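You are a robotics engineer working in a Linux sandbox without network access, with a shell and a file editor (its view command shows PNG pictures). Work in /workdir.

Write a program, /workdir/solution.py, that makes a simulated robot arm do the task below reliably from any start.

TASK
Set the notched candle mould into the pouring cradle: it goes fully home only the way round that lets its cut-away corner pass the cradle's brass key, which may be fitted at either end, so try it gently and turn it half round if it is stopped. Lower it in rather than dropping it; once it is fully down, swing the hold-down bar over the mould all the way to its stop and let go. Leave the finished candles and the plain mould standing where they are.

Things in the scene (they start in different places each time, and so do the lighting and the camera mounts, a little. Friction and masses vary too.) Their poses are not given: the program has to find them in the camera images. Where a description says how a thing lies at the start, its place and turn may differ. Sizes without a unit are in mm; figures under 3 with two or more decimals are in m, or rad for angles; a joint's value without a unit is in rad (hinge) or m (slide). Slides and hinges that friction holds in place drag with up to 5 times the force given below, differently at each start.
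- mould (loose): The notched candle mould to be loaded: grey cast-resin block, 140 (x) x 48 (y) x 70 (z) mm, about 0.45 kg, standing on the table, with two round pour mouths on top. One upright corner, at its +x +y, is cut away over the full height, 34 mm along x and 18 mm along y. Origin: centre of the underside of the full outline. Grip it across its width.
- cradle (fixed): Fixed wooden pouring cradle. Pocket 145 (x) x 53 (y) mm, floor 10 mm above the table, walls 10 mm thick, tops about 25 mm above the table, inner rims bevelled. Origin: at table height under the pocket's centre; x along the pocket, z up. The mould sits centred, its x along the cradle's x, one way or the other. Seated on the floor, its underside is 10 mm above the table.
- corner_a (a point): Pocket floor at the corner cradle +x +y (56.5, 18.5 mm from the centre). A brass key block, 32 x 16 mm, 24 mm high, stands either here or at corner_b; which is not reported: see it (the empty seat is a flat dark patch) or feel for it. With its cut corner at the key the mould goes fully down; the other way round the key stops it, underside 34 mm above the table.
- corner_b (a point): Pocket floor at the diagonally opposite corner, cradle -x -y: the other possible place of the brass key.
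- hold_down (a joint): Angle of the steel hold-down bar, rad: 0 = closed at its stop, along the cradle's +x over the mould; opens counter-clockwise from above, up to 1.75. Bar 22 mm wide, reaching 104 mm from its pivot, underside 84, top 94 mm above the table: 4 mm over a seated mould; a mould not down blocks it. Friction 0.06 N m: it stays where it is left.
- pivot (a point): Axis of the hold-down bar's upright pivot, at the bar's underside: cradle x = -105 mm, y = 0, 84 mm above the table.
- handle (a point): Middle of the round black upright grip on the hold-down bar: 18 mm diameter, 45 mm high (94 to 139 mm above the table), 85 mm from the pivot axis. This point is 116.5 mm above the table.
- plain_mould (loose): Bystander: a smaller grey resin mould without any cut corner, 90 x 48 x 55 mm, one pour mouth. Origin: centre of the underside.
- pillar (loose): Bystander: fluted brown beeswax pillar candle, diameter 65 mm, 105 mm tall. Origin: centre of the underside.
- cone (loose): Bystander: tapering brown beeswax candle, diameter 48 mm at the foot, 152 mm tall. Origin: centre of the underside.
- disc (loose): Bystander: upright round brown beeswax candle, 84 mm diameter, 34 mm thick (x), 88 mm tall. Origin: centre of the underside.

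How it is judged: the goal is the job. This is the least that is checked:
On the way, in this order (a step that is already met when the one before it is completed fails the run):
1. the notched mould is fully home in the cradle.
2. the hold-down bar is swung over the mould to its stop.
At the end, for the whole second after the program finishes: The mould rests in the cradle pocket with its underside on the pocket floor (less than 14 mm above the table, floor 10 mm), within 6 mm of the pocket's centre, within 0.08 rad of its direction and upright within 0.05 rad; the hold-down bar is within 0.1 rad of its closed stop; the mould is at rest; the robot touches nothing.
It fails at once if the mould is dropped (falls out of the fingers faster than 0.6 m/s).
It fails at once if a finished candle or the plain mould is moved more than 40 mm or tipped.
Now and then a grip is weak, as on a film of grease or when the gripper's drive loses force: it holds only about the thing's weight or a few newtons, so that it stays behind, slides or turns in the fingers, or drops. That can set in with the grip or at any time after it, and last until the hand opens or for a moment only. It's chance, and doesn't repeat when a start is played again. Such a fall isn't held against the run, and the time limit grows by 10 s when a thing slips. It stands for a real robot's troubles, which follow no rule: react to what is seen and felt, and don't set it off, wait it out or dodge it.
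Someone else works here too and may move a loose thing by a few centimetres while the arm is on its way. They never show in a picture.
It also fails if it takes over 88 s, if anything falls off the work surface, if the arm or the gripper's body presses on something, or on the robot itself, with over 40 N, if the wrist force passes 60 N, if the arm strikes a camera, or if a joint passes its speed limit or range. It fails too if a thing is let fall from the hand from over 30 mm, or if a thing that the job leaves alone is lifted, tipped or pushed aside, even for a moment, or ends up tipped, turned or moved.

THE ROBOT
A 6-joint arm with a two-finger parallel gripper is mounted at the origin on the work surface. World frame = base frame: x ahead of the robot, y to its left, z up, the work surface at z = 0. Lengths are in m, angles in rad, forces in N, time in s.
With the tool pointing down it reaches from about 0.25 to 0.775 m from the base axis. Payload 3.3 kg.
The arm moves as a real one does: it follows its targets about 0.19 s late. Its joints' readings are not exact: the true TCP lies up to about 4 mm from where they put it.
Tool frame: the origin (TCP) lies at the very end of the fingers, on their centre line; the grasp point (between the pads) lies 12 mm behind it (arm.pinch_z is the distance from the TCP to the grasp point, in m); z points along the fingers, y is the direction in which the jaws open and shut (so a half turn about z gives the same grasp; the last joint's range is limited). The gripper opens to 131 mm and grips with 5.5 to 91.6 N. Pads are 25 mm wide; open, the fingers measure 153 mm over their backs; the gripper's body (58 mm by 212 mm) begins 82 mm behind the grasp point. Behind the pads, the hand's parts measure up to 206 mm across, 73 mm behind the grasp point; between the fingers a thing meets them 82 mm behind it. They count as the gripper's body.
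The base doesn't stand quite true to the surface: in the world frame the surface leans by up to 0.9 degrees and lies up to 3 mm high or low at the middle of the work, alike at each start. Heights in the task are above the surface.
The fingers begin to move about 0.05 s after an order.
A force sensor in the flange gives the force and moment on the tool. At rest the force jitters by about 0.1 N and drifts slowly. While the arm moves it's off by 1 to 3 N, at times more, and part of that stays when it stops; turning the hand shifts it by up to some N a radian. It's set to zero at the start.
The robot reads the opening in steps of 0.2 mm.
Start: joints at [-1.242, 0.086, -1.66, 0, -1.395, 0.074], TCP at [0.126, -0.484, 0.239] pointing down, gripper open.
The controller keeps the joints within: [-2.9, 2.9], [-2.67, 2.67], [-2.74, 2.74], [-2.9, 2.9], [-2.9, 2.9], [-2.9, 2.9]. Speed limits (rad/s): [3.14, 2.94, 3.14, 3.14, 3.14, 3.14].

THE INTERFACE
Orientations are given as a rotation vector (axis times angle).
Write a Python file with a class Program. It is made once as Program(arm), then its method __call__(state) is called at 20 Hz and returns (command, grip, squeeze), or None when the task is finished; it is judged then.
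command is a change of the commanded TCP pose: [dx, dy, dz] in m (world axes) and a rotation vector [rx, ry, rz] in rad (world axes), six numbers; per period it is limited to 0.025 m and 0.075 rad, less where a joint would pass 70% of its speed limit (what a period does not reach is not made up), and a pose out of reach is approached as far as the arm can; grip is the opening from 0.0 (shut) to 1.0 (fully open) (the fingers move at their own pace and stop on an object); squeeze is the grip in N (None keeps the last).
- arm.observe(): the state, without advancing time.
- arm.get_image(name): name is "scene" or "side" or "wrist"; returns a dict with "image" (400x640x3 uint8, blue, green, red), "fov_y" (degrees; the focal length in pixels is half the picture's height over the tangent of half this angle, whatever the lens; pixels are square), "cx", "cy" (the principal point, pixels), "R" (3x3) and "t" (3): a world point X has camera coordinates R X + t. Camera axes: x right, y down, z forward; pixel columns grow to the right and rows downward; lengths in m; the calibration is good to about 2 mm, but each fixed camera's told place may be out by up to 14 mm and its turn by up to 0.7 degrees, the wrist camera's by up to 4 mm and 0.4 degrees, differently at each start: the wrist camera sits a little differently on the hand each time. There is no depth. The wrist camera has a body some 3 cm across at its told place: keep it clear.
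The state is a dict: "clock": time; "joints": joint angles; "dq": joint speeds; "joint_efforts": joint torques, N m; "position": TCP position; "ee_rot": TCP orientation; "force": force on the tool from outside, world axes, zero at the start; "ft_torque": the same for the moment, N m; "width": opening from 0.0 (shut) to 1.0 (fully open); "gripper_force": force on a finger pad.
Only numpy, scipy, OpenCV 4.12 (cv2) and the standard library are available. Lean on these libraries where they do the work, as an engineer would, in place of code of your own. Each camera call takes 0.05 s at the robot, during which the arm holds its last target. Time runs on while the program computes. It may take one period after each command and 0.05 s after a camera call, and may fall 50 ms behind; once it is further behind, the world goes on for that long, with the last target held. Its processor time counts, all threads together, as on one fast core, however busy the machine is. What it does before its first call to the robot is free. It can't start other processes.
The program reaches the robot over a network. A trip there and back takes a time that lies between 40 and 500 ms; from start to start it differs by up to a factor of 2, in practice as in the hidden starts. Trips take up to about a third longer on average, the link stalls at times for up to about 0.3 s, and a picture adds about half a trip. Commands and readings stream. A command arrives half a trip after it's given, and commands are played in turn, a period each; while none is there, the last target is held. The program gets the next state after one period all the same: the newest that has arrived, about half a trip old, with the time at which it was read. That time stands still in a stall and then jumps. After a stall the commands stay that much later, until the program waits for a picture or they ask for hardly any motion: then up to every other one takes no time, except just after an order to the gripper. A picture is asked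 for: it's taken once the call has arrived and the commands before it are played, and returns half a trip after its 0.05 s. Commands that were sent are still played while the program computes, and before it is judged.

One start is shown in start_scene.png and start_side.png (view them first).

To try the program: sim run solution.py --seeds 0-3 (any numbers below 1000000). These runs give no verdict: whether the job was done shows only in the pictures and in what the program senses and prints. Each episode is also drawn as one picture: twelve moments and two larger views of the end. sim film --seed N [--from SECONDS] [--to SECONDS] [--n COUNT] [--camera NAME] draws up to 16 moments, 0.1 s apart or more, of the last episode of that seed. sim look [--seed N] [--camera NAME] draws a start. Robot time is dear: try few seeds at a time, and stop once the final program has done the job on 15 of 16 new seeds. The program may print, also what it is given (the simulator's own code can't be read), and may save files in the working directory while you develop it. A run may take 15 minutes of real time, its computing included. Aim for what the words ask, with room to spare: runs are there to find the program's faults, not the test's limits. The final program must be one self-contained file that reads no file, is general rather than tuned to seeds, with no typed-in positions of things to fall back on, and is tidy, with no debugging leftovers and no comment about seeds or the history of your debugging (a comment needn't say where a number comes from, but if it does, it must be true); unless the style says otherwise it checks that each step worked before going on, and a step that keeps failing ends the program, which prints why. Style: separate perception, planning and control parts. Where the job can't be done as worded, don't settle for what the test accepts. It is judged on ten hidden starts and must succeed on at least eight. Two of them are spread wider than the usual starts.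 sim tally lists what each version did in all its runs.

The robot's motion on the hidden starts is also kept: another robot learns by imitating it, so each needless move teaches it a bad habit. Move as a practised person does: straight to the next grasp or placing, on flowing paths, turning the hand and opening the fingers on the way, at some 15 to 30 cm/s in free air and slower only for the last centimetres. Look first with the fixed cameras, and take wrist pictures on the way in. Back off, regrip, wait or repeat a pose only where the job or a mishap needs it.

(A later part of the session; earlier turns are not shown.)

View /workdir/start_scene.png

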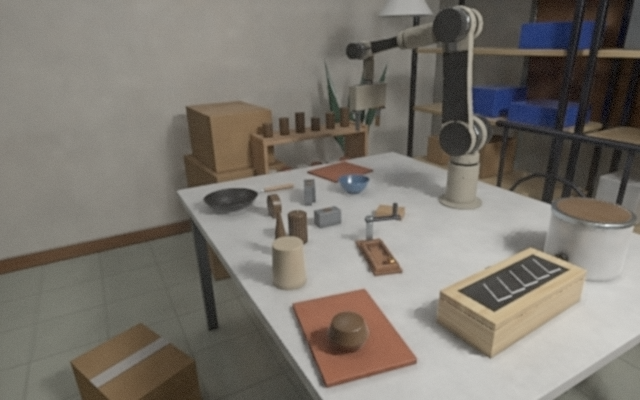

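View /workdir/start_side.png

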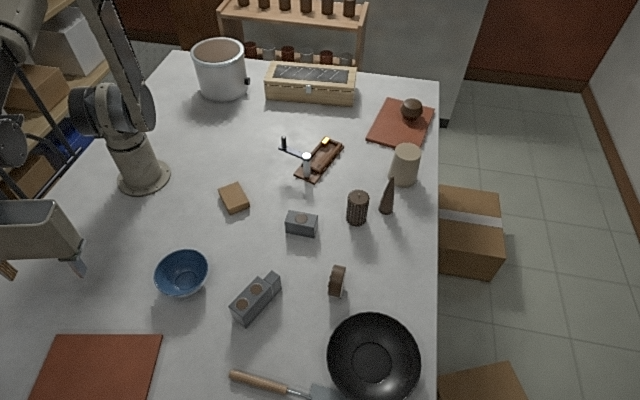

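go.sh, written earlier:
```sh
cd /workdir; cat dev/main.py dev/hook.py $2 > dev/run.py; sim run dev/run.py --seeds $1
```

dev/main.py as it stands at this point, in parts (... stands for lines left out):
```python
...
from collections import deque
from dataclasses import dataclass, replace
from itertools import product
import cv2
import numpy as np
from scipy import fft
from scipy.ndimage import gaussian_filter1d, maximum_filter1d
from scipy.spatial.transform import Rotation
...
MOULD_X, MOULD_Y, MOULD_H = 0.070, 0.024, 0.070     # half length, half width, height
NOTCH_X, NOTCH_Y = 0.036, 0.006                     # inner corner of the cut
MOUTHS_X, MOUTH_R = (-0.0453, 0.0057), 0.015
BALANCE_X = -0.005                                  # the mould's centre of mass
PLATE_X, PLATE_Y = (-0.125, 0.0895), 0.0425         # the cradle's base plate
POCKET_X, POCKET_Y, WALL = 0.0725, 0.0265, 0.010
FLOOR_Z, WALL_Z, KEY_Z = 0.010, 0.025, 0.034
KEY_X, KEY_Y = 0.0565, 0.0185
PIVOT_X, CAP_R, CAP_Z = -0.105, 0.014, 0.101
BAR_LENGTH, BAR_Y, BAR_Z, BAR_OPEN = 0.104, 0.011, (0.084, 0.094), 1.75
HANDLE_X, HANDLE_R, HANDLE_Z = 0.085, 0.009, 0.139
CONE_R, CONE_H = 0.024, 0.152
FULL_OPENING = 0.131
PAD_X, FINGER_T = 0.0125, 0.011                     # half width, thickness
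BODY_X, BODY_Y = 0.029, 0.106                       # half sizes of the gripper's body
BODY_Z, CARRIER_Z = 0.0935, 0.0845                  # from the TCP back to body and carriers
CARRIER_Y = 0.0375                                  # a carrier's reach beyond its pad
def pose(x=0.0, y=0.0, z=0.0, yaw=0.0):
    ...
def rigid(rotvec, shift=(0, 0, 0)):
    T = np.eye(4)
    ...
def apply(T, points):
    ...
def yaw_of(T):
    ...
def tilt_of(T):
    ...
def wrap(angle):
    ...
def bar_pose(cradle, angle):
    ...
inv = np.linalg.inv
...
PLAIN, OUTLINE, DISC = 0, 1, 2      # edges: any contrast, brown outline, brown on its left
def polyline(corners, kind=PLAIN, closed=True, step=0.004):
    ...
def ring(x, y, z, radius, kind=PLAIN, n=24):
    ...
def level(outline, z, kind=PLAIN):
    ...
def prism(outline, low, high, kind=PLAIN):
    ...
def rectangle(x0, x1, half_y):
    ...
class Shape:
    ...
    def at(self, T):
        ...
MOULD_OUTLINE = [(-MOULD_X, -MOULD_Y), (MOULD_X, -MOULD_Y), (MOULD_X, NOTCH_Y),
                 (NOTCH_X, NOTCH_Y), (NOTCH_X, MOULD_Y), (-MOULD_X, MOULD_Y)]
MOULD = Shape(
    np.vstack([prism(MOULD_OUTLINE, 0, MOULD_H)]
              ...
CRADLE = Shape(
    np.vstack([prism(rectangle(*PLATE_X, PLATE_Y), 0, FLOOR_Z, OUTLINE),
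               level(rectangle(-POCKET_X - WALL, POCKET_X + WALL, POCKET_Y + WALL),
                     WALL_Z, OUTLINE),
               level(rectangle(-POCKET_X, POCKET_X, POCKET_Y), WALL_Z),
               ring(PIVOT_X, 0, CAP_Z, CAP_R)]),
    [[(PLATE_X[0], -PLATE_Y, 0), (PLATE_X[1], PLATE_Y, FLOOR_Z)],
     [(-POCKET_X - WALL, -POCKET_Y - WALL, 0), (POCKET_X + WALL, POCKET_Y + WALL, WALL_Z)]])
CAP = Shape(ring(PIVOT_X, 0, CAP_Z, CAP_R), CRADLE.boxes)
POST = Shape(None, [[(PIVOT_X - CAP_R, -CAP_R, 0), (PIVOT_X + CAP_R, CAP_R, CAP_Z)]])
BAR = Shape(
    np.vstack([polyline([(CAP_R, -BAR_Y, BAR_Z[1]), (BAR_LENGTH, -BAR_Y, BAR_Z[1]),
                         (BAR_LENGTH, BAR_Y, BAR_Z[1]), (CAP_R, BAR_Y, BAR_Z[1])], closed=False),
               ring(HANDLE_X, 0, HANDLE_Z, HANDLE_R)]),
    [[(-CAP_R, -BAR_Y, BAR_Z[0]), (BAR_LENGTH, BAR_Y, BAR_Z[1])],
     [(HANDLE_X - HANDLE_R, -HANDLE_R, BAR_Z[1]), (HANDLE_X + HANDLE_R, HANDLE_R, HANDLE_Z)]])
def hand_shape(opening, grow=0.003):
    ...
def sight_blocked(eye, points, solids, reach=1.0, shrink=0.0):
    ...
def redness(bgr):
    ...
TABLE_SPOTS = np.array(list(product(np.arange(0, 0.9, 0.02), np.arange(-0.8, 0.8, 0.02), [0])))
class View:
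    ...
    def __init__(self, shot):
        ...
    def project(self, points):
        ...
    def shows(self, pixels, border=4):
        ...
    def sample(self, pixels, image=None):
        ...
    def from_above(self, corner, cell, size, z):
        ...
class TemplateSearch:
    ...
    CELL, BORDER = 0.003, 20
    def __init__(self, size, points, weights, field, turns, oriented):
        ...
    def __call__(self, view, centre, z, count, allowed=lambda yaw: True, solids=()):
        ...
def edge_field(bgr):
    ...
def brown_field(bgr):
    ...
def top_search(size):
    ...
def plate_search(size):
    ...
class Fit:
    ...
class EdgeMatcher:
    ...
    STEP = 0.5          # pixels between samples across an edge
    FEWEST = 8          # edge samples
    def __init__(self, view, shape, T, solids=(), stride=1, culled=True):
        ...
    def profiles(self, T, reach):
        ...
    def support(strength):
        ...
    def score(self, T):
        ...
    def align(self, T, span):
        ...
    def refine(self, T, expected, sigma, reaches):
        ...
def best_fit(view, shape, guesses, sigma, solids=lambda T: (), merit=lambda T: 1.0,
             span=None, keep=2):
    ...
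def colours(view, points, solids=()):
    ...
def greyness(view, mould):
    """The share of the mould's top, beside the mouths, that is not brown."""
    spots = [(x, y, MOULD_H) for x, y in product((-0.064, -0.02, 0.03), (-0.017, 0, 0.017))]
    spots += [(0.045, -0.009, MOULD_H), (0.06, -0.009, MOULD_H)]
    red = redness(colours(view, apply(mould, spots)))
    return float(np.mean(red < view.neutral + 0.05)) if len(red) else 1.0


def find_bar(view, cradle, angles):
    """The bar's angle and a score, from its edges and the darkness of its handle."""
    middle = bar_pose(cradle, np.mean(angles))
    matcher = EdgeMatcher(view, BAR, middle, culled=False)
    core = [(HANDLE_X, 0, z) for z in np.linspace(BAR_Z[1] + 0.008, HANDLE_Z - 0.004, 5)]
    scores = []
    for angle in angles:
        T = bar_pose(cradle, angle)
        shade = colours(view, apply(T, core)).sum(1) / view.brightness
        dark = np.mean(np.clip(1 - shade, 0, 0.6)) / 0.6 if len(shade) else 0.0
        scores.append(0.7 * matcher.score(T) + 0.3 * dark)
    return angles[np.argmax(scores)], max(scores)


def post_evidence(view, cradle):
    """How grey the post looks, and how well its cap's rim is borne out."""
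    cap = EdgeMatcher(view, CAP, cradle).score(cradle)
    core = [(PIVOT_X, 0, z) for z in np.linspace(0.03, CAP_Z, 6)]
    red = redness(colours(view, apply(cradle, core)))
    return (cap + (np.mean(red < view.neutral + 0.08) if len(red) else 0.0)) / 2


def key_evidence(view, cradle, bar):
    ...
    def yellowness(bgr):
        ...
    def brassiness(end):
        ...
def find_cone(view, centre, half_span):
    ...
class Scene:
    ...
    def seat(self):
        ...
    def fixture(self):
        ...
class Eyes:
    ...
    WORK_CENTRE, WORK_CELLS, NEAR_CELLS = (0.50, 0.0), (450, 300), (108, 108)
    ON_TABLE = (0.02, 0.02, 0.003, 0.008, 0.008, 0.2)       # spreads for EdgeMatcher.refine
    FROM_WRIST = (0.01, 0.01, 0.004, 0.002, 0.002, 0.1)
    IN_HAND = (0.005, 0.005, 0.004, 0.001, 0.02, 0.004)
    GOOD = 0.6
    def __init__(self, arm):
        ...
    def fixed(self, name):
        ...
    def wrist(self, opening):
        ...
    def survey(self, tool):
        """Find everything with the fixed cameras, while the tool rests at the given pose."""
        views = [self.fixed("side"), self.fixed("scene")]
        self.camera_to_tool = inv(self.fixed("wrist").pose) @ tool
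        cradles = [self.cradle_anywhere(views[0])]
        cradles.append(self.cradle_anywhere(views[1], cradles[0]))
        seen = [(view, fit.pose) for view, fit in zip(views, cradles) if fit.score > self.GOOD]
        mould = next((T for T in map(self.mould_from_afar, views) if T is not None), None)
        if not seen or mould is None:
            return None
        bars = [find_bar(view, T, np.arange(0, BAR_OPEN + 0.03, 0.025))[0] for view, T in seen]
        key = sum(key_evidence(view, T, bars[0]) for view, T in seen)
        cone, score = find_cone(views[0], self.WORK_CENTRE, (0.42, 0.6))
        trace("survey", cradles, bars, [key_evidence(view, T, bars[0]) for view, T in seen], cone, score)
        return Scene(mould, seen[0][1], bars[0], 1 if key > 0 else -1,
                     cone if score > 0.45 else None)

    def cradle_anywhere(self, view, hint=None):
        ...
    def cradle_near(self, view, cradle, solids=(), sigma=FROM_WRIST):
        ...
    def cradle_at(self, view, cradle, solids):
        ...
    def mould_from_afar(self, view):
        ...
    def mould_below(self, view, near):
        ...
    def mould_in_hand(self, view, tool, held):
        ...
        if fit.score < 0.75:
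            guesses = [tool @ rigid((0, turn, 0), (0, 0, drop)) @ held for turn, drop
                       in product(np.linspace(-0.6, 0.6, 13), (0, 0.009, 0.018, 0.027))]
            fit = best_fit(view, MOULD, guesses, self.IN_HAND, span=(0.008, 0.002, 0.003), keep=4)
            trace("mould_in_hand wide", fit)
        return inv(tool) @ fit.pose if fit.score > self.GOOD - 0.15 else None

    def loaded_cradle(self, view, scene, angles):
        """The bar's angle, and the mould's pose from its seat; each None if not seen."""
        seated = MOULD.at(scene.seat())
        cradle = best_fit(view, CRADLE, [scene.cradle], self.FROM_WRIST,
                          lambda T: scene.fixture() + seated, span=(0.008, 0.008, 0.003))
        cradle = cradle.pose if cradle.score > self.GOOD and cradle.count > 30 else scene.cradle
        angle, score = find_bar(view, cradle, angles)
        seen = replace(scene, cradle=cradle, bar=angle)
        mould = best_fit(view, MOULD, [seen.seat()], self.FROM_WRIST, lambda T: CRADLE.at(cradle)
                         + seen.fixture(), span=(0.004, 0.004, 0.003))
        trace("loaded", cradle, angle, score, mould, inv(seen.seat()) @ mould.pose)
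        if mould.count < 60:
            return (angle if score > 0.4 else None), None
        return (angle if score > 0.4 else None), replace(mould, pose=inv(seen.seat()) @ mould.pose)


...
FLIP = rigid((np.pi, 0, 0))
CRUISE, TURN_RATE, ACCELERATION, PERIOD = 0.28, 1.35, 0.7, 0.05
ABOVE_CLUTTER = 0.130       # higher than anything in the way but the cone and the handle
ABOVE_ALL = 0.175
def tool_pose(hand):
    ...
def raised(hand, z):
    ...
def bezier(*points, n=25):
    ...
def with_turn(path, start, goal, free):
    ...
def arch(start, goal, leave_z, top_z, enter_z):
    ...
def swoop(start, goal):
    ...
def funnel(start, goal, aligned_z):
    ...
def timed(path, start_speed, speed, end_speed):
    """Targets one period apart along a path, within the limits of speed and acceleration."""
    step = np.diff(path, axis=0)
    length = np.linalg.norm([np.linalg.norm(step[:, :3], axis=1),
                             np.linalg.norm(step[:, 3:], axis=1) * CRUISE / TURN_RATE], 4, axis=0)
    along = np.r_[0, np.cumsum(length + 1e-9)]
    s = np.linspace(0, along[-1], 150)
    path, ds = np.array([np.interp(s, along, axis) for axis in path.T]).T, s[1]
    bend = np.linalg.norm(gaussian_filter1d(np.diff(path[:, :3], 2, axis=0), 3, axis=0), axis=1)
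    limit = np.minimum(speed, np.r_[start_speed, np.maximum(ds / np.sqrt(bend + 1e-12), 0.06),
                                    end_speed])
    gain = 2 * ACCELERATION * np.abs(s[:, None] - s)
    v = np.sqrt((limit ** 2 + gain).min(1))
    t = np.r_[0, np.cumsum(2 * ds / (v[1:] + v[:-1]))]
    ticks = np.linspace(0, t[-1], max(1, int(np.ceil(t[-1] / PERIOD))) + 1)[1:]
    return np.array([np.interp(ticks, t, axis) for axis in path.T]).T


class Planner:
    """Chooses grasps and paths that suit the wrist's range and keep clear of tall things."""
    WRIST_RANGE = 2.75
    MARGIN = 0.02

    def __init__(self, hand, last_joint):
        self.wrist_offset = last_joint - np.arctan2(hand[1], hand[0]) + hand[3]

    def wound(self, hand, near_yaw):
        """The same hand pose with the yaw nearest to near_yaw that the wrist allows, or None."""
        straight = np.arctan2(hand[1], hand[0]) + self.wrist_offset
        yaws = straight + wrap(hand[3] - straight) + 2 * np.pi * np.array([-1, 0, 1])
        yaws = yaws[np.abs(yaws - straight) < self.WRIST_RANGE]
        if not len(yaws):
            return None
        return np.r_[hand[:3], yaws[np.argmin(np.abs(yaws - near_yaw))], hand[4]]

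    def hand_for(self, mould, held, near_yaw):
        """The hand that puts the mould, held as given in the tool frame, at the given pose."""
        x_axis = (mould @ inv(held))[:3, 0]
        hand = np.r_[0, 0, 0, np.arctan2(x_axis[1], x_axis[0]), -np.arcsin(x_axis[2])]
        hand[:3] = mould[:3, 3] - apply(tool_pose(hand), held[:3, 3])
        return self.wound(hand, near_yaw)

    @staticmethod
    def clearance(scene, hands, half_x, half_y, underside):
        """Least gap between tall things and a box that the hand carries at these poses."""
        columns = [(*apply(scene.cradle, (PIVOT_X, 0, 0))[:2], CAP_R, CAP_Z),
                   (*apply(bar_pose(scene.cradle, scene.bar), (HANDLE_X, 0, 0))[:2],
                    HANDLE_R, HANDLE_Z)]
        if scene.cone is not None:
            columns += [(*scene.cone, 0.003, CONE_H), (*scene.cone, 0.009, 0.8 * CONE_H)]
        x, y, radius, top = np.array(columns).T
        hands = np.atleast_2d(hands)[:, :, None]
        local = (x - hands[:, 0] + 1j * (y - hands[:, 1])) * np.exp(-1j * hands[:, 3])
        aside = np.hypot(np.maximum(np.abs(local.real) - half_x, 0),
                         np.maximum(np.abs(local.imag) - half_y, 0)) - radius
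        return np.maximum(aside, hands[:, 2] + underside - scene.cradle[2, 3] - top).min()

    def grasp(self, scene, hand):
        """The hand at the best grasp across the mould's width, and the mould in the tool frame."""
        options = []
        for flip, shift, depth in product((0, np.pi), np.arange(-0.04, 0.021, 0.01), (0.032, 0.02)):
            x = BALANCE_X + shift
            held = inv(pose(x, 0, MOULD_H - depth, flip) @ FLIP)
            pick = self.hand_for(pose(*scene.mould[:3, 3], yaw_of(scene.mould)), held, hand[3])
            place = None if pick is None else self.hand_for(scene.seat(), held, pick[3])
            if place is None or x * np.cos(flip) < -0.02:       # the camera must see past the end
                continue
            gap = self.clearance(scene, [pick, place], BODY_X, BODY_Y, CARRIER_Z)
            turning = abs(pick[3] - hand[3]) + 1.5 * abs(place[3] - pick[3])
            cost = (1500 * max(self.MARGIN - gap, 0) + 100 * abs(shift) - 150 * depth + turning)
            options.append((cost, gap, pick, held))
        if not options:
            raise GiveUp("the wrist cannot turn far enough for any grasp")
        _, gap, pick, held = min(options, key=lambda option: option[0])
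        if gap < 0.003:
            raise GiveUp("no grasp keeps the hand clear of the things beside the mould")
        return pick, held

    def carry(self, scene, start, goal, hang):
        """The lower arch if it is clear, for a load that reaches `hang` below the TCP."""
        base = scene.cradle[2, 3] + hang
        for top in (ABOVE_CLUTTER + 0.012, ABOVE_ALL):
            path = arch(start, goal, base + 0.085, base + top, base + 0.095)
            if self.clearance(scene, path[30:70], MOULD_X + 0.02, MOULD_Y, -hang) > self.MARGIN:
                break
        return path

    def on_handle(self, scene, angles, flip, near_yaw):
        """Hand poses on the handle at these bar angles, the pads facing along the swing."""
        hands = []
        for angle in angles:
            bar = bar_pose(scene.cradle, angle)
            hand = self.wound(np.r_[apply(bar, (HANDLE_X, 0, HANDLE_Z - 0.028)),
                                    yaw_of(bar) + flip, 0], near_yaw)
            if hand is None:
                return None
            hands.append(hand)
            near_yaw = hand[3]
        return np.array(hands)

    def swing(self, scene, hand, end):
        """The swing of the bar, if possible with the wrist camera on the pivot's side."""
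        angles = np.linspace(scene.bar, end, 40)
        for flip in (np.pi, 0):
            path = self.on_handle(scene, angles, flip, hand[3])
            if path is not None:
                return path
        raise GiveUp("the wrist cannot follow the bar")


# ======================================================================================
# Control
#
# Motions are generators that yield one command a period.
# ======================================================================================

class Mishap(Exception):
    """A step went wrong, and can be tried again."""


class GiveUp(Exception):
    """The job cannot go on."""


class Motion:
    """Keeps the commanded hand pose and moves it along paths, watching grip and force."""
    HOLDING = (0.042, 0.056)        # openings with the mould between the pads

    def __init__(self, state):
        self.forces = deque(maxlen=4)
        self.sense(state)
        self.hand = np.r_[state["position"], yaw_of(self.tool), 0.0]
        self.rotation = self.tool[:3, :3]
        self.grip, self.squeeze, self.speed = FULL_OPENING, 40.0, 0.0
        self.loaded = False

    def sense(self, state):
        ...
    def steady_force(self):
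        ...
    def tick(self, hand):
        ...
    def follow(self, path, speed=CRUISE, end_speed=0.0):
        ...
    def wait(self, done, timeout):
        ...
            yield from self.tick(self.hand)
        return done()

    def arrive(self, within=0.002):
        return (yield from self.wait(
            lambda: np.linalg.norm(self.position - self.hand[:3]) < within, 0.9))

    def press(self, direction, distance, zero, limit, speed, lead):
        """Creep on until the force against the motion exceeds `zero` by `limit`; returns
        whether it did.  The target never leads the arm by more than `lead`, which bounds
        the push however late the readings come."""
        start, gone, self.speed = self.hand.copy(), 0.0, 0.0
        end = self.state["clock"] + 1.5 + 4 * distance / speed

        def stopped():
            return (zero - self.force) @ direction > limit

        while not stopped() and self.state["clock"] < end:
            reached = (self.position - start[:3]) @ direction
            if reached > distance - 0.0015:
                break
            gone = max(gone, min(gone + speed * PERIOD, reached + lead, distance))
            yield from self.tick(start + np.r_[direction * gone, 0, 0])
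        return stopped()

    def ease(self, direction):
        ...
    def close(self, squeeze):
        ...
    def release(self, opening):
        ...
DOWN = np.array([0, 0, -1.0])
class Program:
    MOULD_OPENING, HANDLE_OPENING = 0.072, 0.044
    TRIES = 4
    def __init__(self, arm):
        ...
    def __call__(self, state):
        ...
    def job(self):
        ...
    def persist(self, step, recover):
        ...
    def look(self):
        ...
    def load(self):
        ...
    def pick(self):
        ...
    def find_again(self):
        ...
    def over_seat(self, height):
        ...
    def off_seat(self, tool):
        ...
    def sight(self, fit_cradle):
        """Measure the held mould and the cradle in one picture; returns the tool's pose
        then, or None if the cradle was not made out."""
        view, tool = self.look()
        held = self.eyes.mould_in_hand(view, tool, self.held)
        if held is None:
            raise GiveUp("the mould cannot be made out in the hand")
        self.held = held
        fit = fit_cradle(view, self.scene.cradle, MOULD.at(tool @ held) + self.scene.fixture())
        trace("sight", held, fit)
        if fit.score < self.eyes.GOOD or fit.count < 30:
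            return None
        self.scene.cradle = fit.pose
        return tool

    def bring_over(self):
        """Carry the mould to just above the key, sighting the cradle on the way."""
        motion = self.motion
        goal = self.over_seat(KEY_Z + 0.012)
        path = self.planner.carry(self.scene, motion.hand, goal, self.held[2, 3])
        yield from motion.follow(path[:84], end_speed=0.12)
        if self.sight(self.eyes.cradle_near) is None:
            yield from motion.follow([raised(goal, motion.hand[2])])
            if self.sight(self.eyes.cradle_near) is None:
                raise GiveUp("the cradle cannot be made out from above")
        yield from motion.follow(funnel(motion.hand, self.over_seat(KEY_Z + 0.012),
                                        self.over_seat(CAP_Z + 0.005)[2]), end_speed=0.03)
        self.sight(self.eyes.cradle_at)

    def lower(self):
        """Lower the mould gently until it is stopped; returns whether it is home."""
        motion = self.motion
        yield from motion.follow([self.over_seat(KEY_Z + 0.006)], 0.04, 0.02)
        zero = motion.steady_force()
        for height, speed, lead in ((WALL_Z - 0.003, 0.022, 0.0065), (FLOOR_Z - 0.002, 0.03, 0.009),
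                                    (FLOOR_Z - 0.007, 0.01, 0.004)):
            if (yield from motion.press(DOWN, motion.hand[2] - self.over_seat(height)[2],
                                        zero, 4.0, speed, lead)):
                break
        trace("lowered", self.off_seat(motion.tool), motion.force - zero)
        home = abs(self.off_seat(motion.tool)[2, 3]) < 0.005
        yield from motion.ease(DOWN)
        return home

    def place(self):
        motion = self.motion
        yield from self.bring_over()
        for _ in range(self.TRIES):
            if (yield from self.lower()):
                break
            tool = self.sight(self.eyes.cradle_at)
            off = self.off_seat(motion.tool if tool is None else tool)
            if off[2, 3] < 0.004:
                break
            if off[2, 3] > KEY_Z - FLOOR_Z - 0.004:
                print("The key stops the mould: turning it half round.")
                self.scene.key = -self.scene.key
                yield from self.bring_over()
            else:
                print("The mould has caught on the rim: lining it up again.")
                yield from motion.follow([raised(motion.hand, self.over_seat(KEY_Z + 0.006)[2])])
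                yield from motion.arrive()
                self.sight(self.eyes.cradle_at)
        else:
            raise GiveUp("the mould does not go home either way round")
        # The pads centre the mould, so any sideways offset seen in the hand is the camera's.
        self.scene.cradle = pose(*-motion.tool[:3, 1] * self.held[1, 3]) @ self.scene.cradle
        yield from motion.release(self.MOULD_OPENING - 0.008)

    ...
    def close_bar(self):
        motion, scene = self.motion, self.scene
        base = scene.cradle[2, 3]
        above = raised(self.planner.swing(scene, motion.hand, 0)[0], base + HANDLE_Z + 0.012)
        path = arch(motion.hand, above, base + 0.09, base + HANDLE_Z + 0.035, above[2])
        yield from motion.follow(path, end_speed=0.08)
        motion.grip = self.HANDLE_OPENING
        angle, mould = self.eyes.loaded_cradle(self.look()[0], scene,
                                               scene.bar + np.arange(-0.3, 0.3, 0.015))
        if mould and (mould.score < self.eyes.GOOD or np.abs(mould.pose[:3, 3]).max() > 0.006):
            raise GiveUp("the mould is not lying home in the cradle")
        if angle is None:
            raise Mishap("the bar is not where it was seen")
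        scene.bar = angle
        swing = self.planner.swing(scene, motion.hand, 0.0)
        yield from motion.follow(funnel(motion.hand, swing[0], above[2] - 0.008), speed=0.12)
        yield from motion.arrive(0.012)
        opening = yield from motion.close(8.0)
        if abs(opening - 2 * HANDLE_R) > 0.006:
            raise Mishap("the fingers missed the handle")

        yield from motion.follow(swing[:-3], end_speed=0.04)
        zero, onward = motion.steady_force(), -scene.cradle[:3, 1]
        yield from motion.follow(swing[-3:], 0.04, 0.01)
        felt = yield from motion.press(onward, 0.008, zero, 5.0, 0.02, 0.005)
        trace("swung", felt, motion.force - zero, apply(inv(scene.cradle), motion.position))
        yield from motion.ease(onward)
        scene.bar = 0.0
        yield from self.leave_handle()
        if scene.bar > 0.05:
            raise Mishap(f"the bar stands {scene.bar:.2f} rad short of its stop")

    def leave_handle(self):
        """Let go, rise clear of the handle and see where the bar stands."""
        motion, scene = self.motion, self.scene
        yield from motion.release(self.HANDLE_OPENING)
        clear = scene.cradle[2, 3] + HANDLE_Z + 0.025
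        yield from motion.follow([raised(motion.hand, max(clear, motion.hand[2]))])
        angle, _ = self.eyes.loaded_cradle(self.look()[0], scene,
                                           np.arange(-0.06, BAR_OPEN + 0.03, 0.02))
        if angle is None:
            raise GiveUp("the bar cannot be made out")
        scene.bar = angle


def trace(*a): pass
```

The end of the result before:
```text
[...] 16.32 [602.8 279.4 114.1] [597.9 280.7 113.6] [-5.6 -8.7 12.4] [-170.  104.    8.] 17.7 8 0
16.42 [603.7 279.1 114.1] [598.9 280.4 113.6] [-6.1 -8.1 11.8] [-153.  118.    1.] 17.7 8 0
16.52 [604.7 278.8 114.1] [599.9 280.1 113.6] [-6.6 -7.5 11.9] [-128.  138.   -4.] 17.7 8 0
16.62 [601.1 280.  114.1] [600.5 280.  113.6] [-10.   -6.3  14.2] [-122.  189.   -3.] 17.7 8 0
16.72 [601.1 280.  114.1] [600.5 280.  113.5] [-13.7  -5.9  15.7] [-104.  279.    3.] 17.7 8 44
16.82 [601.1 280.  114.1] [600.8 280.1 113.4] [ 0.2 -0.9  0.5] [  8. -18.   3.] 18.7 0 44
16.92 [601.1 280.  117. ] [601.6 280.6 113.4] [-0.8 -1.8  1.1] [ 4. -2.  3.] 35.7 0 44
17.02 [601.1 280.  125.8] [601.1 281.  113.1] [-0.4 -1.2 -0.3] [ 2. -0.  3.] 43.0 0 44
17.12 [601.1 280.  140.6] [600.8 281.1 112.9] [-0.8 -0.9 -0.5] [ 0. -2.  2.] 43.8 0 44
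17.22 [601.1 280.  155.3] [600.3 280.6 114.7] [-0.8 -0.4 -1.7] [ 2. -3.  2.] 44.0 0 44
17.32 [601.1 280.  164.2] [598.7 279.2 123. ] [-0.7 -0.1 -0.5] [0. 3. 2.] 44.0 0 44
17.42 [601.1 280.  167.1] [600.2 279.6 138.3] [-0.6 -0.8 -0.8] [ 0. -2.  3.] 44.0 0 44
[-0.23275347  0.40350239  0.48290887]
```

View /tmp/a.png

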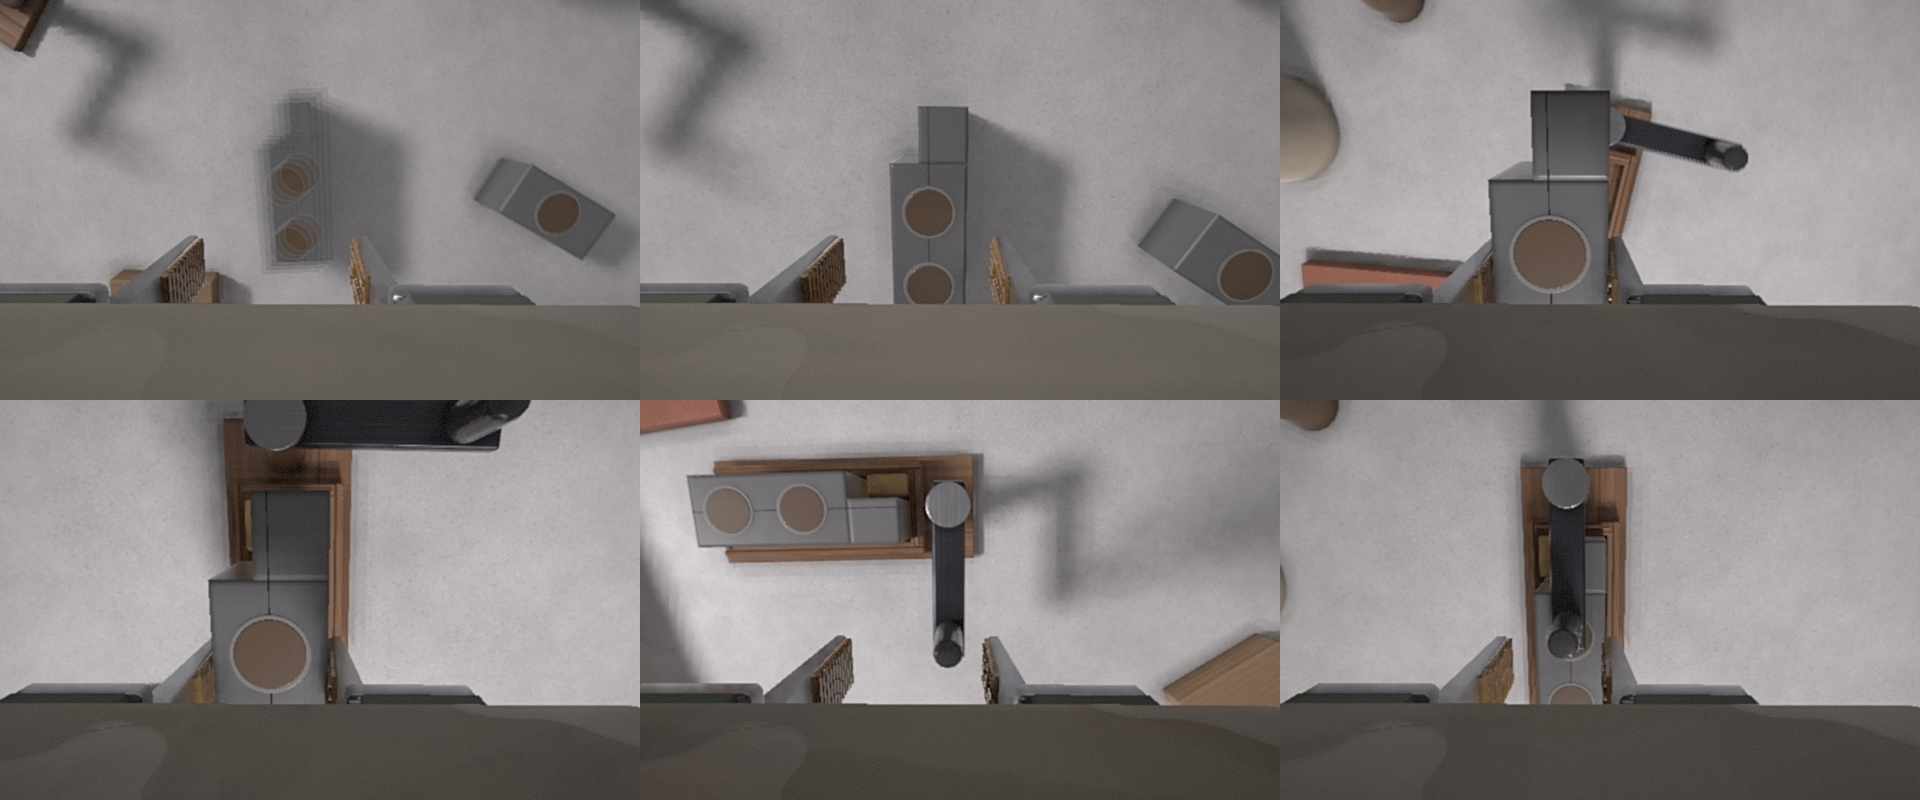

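```bash
cd /workdir; python3 - <<'E'
s=open('dev/main.py').read()
def rep(a,b,n=1):
    global s
    assert s.count(a)>=1,a
    s=s.replace(a,b)
def between(a,b,new):
    global s
    i=s.index(a); j=s.index(b,i); s=s[:i]+new+s[j:]
between('def find_bar','def post_evidence','''def find_bar(view, cradle, low=-0.06, high=BAR_OPEN + 0.03):
    """The bar's angle and a score, from its edges and the darkness of its handle."""
    matcher = EdgeMatcher(view, BAR, bar_pose(cradle, (low + high) / 2), culled=False)
    core = [(HANDLE_X, 0, z) for z in np.linspace(BAR_Z[1] + 0.008, HANDLE_Z - 0.004, 5)]

    def score(angle):
        T = bar_pose(cradle, angle)
        shade = colours(view, apply(T, core)).sum(1) / view.brightness
        dark = np.mean(np.clip(1 - shade, 0, 0.6)) / 0.6 if len(shade) else 0.0
        return 0.7 * matcher.score(T) + 0.3 * dark

    angle = max(np.arange(low, high, 0.02), key=score)
    angle = max(angle + np.linspace(-0.015, 0.015, 7), key=score)
    return angle, score(angle)


''')
rep("find_bar(view, T, np.arange(0, BAR_OPEN + 0.03, 0.025))[0] for view, T in seen]","find_bar(*seen[0])[0]]")
between('    def loaded_cradle','# ======','''    def loaded_cradle(self, view, scene, low, high):
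        """The scene's cradle and bar as a wrist picture shows them, with the bar between the
        angles low and high, and whether the mould is home (None if too little of it shows)."""
        seated = MOULD.at(scene.seat())
        cradle = best_fit(view, CRADLE, [scene.cradle], self.FROM_WRIST,
                          lambda T: scene.fixture() + seated, span=(0.008, 0.008, 0.003))
        cradle = cradle.pose if cradle.score > self.GOOD and cradle.count > 30 else scene.cradle
        angle, score = find_bar(view, cradle, low, high)
        seen = replace(scene, cradle=cradle, bar=angle if score > 0.45 else None)
        if seen.bar is None:
            return seen, None
        mould = best_fit(view, MOULD, [seen.seat()], self.FROM_WRIST,
                         lambda T: CRADLE.at(cradle) + seen.fixture(), span=(0.004, 0.004, 0.003))
        off = inv(seen.seat()) @ mould.pose
        trace("loaded", cradle, angle, score, mould, off)
        home = mould.score > self.GOOD and np.abs(off[:3, 3]).max() < 0.006
        return seen, (home if mould.count > 80 else None)


''')
between('    def press(','    def ease','''    def press(self, direction, distances, speeds, zero, limit):
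        """Creep on, at these speeds up to these distances, until the force against the motion
        exceeds `zero` by `limit`; returns whether it did.  The target is kept close ahead of
        the arm, which bounds the push however late the readings come."""
        start, gone, self.speed = self.hand.copy(), 0.0, 0.0
        end = self.state["clock"] + 2 + 3 * distances[-1] / min(speeds)

        def stopped():
            return (zero - self.force) @ direction > limit

        while not stopped() and self.state["clock"] < end:
            reached = (self.position - start[:3]) @ direction
            if reached > distances[-1] - 0.0015:
                break
            speed = speeds[np.searchsorted(distances, gone)]
            lead = 0.001 + self.LAG * speed
            gone = max(gone, min(gone + speed * PERIOD, reached + lead, distances[-1]))
            yield from self.tick(start + np.r_[direction * gone, 0, 0])
        return stopped()

''')
rep("    HOLDING = (0.042, 0.056)        # openings with the mould between the pads\n","    HOLDING = (0.042, 0.056)        # openings with the mould between the pads\n    LAG = 0.32                      # s from a command until the arm is read to be there\n")
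between('        yield from motion.follow([self.over_seat(KEY_Z + 0.006)], 0.04','        trace("lowered"','''        yield from motion.follow([self.over_seat(KEY_Z + 0.005)], 0.03, 0.02)
        depths = [motion.hand[2] - self.over_seat(FLOOR_Z + z)[2] for z in (0.003, -0.008)]
        yield from motion.press(DOWN, depths, (0.02, 0.009), self.unladen + DOWN * self.weight, 4.0)
''')
rep("motion.press(DOWN, depths, (0.02, 0.009), self.unladen + DOWN * self.weight, 4.0)","motion.press(DOWN, depths, (0.02, 0.009), zero, 4.0)")
rep("        depths = [motion.hand[2]","        zero = motion.steady_force()\n        depths = [motion.hand[2]")
rep("self.forces = deque(maxlen=4)","self.forces = deque(maxlen=7)")
between("        angle, mould = self.eyes.loaded_cradle(self.look()[0], scene,","        yield from motion.follow(funnel(motion.hand, swing[0]",'''        view, tool = self.look()
        seen, home = self.eyes.loaded_cradle(view, scene, scene.bar - 0.3, scene.bar + 0.3)
        if home is False:
            raise GiveUp("the mould is not lying home in the cradle")
        if seen.bar is None:
            raise Mishap("the bar is not where it was seen")
        scene.bar = seen.bar
        self.true_across(seen.cradle, tool)
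        swing = self.planner.swing(scene, motion.hand, 0.02)
''')
rep("motion.close(8.0)","motion.close(6.0)")
rep("""        yield from motion.follow(swing[:-3], end_speed=0.04)
        zero, onward = motion.steady_force(), -scene.cradle[:3, 1]
        yield from motion.follow(swing[-3:], 0.04, 0.01)
        felt = yield from motion.press(onward, 0.008, zero, 5.0, 0.02, 0.005)
""","""        yield from motion.follow(swing, end_speed=0.02)
        zero, onward = motion.steady_force(), -scene.cradle[:3, 1]
        felt = yield from motion.press(onward, [0.01], [0.012], zero, 6.0)
""")
rep("""        angle, _ = self.eyes.loaded_cradle(self.look()[0], scene,
                                           np.arange(-0.06, BAR_OPEN + 0.03, 0.02))
        if angle is None:
            raise GiveUp("the bar cannot be made out")
        scene.bar = angle
""","""        seen, _ = self.eyes.loaded_cradle(self.look()[0], scene, -0.06, BAR_OPEN + 0.03)
        if seen.bar is None:
            raise GiveUp("the bar cannot be made out")
        scene.bar = seen.bar
""")
rep("""        # The pads centre the mould, so any sideways offset seen in the hand is the camera's.
        self.scene.cradle = pose(*-motion.tool[:3, 1] * self.held[1, 3]) @ self.scene.cradle
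""","""        self.true_across(self.scene.cradle, motion.tool)
""")
rep("""    def bring_over(self):""",'''    def true_across(self, seen, tool):
        """Correct the cradle's place along the tool's y axis from a wrist sighting.  The pads
        centre the mould, so its sideways offset as seen in the hand is the camera's own."""
        across = tool[:3, 1]
        error = (seen - self.scene.cradle)[:3, 3] @ across - self.held[1, 3]
        self.scene.cradle = pose(*across * error) @ self.scene.cradle

    def bring_over(self):''')
rep("return seen, (home if","return seen, (bool(home) if")
open('dev/main.py','w').write(s)
E
bash dev/go.sh 10-15 | grep -v "mould_in_hand Fit\|mould_from_afar\|survey\|drawn"
```

```text
seed 10: ran (20.67 s, 0.23 s of it while the program computed)
  peaks (forces smoothed over 0.04 s; joint_speed as a share of its limit): {'wrist_N': 18.12, 'joint_speed': 0.44}
  printed:
    0.0 scene <649.1 25.1 1.6 0.1 -0.1 98.8> <554.9 207.9 0.2 0.1 -0.3 74.3> 1.575 -1
    3.9 mould_below Fit(<655.9 5.1 0.8 -0.0 -0.0 98.2> s=0.89 n=206)
    4.6 mould_below Fit(<655.9 5.2 1.0 0.0 0.0 98.1> s=0.97 n=155)
    8.7 sight <-5.5 -2.9 38.8 -179.9 -0.2 180.0> Fit(<559.2 180.5 -0.5 0.1 -0.3 74.2> s=0.81 n=73)
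    9.5 sight <-5.5 -2.9 39.3 -179.9 -0.3 179.8> Fit(<557.2 179.7 0.4 0.1 -0.3 73.9> s=0.98 n=62)
    12.2 lowered <0.3 0.2 0.9 0.2 0.1 0.0> [ 0.1859 -1.9445  4.6288]
    14.5 loaded <559.6 184.6 1.7 0.1 -0.3 73.7> 1.585 0.960 Fit(<560.1 185.8 9.7 -0.1 0.3 -106.0> s=0.96 n=176) <-1.3 0.1 -2.0 0.0 -0.0 0.3>
    18.1 swung True [-5.3312  5.4651  3.6073] [-0.0208 -0.0004  0.1096]
    19.0 loaded <564.5 182.2 0.9 0.1 -0.2 73.7> 0.010 0.954 Fit(<564.7 183.6 11.3 -0.1 0.2 -106.3> s=0.98 n=46) <-1.4 -0.3 0.4 0.0 -0.0 0.0>
    The mould is home and the bar is at its stop.
    /workdir/data/r4188639922.pkl
seed 11: ran (17.59 s, 0.23 s of it while the program computed)
  peaks (forces smoothed over 0.04 s; joint_speed as a share of its limit): {'wrist_N': 12.94, 'joint_speed': 0.43}
  printed:
    0.0 scene <481.2 -191.8 -0.2 0.1 0.1 110.2> <653.8 112.6 1.1 0.1 -0.2 69.1> 1.425 1
    2.7 mould_below Fit(<477.3 -188.0 -2.5 0.0 0.0 109.3> s=0.85 n=186)
    3.3 mould_below Fit(<476.7 -189.1 -1.4 0.0 0.0 109.1> s=0.98 n=123)
    6.5 sight <-34.2 1.3 35.4 -180.0 0.0 -179.9> Fit(<649.6 112.0 1.6 0.1 -0.2 68.5> s=0.95 n=33)
    7.4 sight <-34.4 1.2 36.4 -180.0 -0.1 -179.9> Fit(<650.9 111.0 1.5 0.2 -0.1 68.3> s=0.97 n=88)
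    9.7 lowered <-0.2 -0.3 2.0 -0.1 0.0 -0.0> [-1.0105  2.1763  8.6519]
    11.8 loaded <646.2 107.2 -0.1 0.1 -0.1 68.4> 1.430 0.962 Fit(<647.0 108.6 6.4 0.1 -0.1 68.0> s=0.92 n=190) <1.5 -0.2 -3.4 0.0 -0.0 -0.4>
    15.3 swung True [-4.8771  7.7623 -8.8959] [-0.0205 -0.0017  0.1095]
    16.1 loaded <650.6 111.2 3.7 0.2 -0.1 68.1> 0.000 0.940 Fit(<651.1 112.1 9.1 0.2 -0.1 68.1> s=0.96 n=79) <1.1 -0.1 -4.6 -0.0 0.0 -0.1>
    The mould is home and the bar is at its stop.
    /workdir/data/r4189584660.pkl
seed 12: ran (19.27 s, 0.23 s of it while the program computed)
  peaks (forces smoothed over 0.04 s; joint_speed as a share of its limit): {'wrist_N': 15.42, 'joint_speed': 0.42}
  printed:
    0.0 scene <562.4 -75.7 -1.9 -0.1 0.2 164.1> <499.6 373.8 -1.1 0.1 -0.1 75.7> 1.445 -1
    3.3 mould_below Fit(<573.4 -81.5 3.4 -0.0 -0.0 162.8> s=0.91 n=206)
    3.9 mould_below Fit(<573.3 -82.0 5.1 -0.0 0.0 162.9> s=0.98 n=158)
    7.5 sight <-4.5 -0.7 39.3 -180.0 -0.4 -179.9> Fit(<514.1 367.2 4.6 0.1 -0.1 75.1> s=0.90 n=131)
    8.4 sight <-4.5 -0.7 38.9 -180.0 -0.3 -179.8> Fit(<513.9 366.6 6.3 0.1 -0.1 74.9> s=0.98 n=63)
    10.9 lowered <0.3 0.3 1.1 0.2 0.0 0.0> [-1.0718 -2.09    4.0788]
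    13.2 loaded <516.2 364.6 6.4 0.1 -0.2 75.0> 1.430 0.973 Fit(<516.6 366.3 15.2 -0.1 0.1 -104.9> s=0.98 n=176) <-1.8 -0.0 -1.3 0.0 -0.0 0.1>
    16.9 swung True [-5.6420e+00  5.3897e+00 -5.3000e-03] [-0.0183 -0.0007  0.1101]
    17.7 loaded <515.4 363.2 6.2 0.1 -0.2 74.9> 0.010 0.941 Fit(<515.4 365.9 14.4 -0.1 0.2 -104.5> s=0.94 n=51) <-2.6 -0.7 -1.7 -0.0 0.0 0.6>
    The mould is home and the bar is at its stop.
    /workdir/data/r4188389190.pkl
seed 13: ran (19.06 s, 0.23 s of it while the program computed)
  peaks (forces smoothed over 0.04 s; joint_speed as a share of its limit): {'wrist_N': 17.2, 'joint_speed': 0.48}; upsets: ['mould was moved 32 mm at 2.9 s']
  printed:
    0.0 scene <459.8 2.4 -0.2 0.2 -0.2 47.2> <624.1 189.0 -0.1 0.3 -0.2 79.1> 1.525 -1
    3.4 mould_below Fit(<452.9 -33.9 -0.1 0.0 0.0 47.1> s=0.96 n=166)
    4.0 mould_below Fit(<452.7 -33.5 1.1 0.0 -0.0 47.5> s=0.95 n=129)
    7.9 sight <7.1 2.0 35.1 -180.0 0.7 0.0> Fit(<629.4 179.5 1.2 0.3 -0.2 78.9> s=0.88 n=48)
    8.9 sight <7.5 2.0 34.6 -180.0 0.9 0.1> Fit(<629.5 181.2 5.9 0.2 -0.1 78.7> s=0.97 n=80)
    11.1 lowered <0.2 0.4 2.1 0.3 -0.0 -0.0> [-0.3621  1.7723  5.3842]
    13.3 loaded <631.9 178.1 5.7 0.2 -0.1 78.7> 1.485 0.969 Fit(<631.9 179.1 13.5 -0.2 0.1 -101.4> s=0.95 n=176) <-1.0 -0.3 -2.1 0.0 -0.0 -0.1>
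    16.7 swung True [-6.1303  3.1642  3.6763] [-2.000e-02 -1.000e-04  1.101e-01]
    17.5 loaded <629.2 181.0 5.1 0.2 -0.1 78.7> 0.000 0.935 Fit(<628.7 182.5 11.2 -0.2 0.1 -100.6> s=0.91 n=48) <-1.4 -0.8 -3.8 -0.0 0.0 0.6>
    The mould is home and the bar is at its stop.
    /workdir/data/r4187608336.pkl
seed 14: ran (19.85 s, 0.23 s of it while the program computed)
  peaks (forces smoothed over 0.04 s; joint_speed as a share of its limit): {'wrist_N': 20.15, 'joint_speed': 0.49}
  printed:
    0.0 scene <556.3 -317.4 -4.3 -0.2 0.2 71.2> <500.7 130.8 -2.5 0.2 0.1 106.4> 1.650 1
    2.9 mould_below Fit(<555.1 -306.6 0.9 0.0 -0.0 69.9> s=0.88 n=199)
    3.6 mould_below Fit(<555.0 -306.8 1.7 -0.0 -0.0 69.8> s=0.96 n=159)
    7.2 sight <-5.2 0.7 38.3 -180.0 0.1 180.0> Fit(<536.2 129.2 -2.2 0.2 0.2 102.7> s=0.23 n=69)
    7.8 sight <-5.2 0.8 37.8 -180.0 0.1 -180.0> Fit(<500.6 142.9 -0.3 0.2 0.1 106.1> s=0.87 n=61)
    8.8 sight <-5.0 0.6 38.6 -180.0 -0.1 -179.9> Fit(<500.6 143.1 3.7 0.1 0.1 106.1> s=0.94 n=101)
    11.3 lowered <-0.2 -0.0 -0.3 -0.0 0.0 0.0> [-1.4918  1.1142  4.8238]
    13.6 loaded <500.3 141.5 4.0 0.0 0.0 106.3> 1.585 0.942 Fit(<500.5 141.3 13.2 0.0 0.0 106.2> s=0.98 n=191) <-0.2 -0.1 -0.8 -0.0 -0.0 -0.1>
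    17.3 swung True [-6.4315 -2.5018 -0.3621] [-0.0205  0.0003  0.1096]
    18.2 loaded <500.6 142.9 2.7 0.1 0.1 106.2> 0.010 0.905 Fit(<499.8 144.0 9.8 0.1 0.1 106.3> s=0.91 n=82) <1.3 0.5 -2.9 0.0 -0.0 0.1>
    The mould is home and the bar is at its stop.
    /workdir/data/r4198822936.pkl
seed 15: ran (19.04 s, 0.22 s of it while the program computed)
  peaks (forces smoothed over 0.04 s; joint_speed as a share of its limit): {'wrist_N': 17.48, 'joint_speed': 0.42}
  printed:
    0.0 scene <403.6 -150.6 -3.0 -0.3 -0.2 -119.7> <492.7 305.5 -3.1 -0.1 -0.1 68.9> 1.660 1
    2.6 mould_below Fit(<413.9 -153.2 -4.8 0.0 0.0 -120.1> s=0.85 n=207)
    3.3 mould_below Fit(<410.1 -157.0 0.6 0.0 0.0 -120.2> s=0.93 n=138)
    7.7 sight <5.3 -3.9 33.9 180.0 -0.5 0.1> Fit(<488.0 301.7 4.2 -0.1 -0.1 69.9> s=0.92 n=145)
    8.5 sight <5.9 -3.7 33.2 180.0 -0.3 0.1> Fit(<489.0 299.2 4.1 -0.0 -0.1 68.9> s=0.98 n=86)
    10.6 lowered <-0.2 -0.1 4.7 0.0 -0.0 0.0> [-2.4404 -1.3523 19.3289]
    12.8 loaded <492.3 299.6 3.4 -0.0 -0.0 68.4> 1.645 0.912 Fit(<492.6 299.7 14.8 -0.0 -0.0 68.8> s=0.84 n=183) <0.2 -0.2 1.3 -0.0 0.0 0.3>
    16.7 swung True [-5.0172  3.9604  0.4875] [-0.018  -0.0006  0.1097]
    17.5 loaded <497.1 296.4 7.2 -0.0 -0.1 68.7> 0.005 0.920 Fit(<496.9 297.9 13.1 -0.0 -0.1 69.1> s=0.89 n=84) <1.4 0.7 -4.1 0.0 -0.0 0.4>
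    The mould is home and the bar is at its stop.
    /workdir/data/r4200676859.pkl
6 run
```

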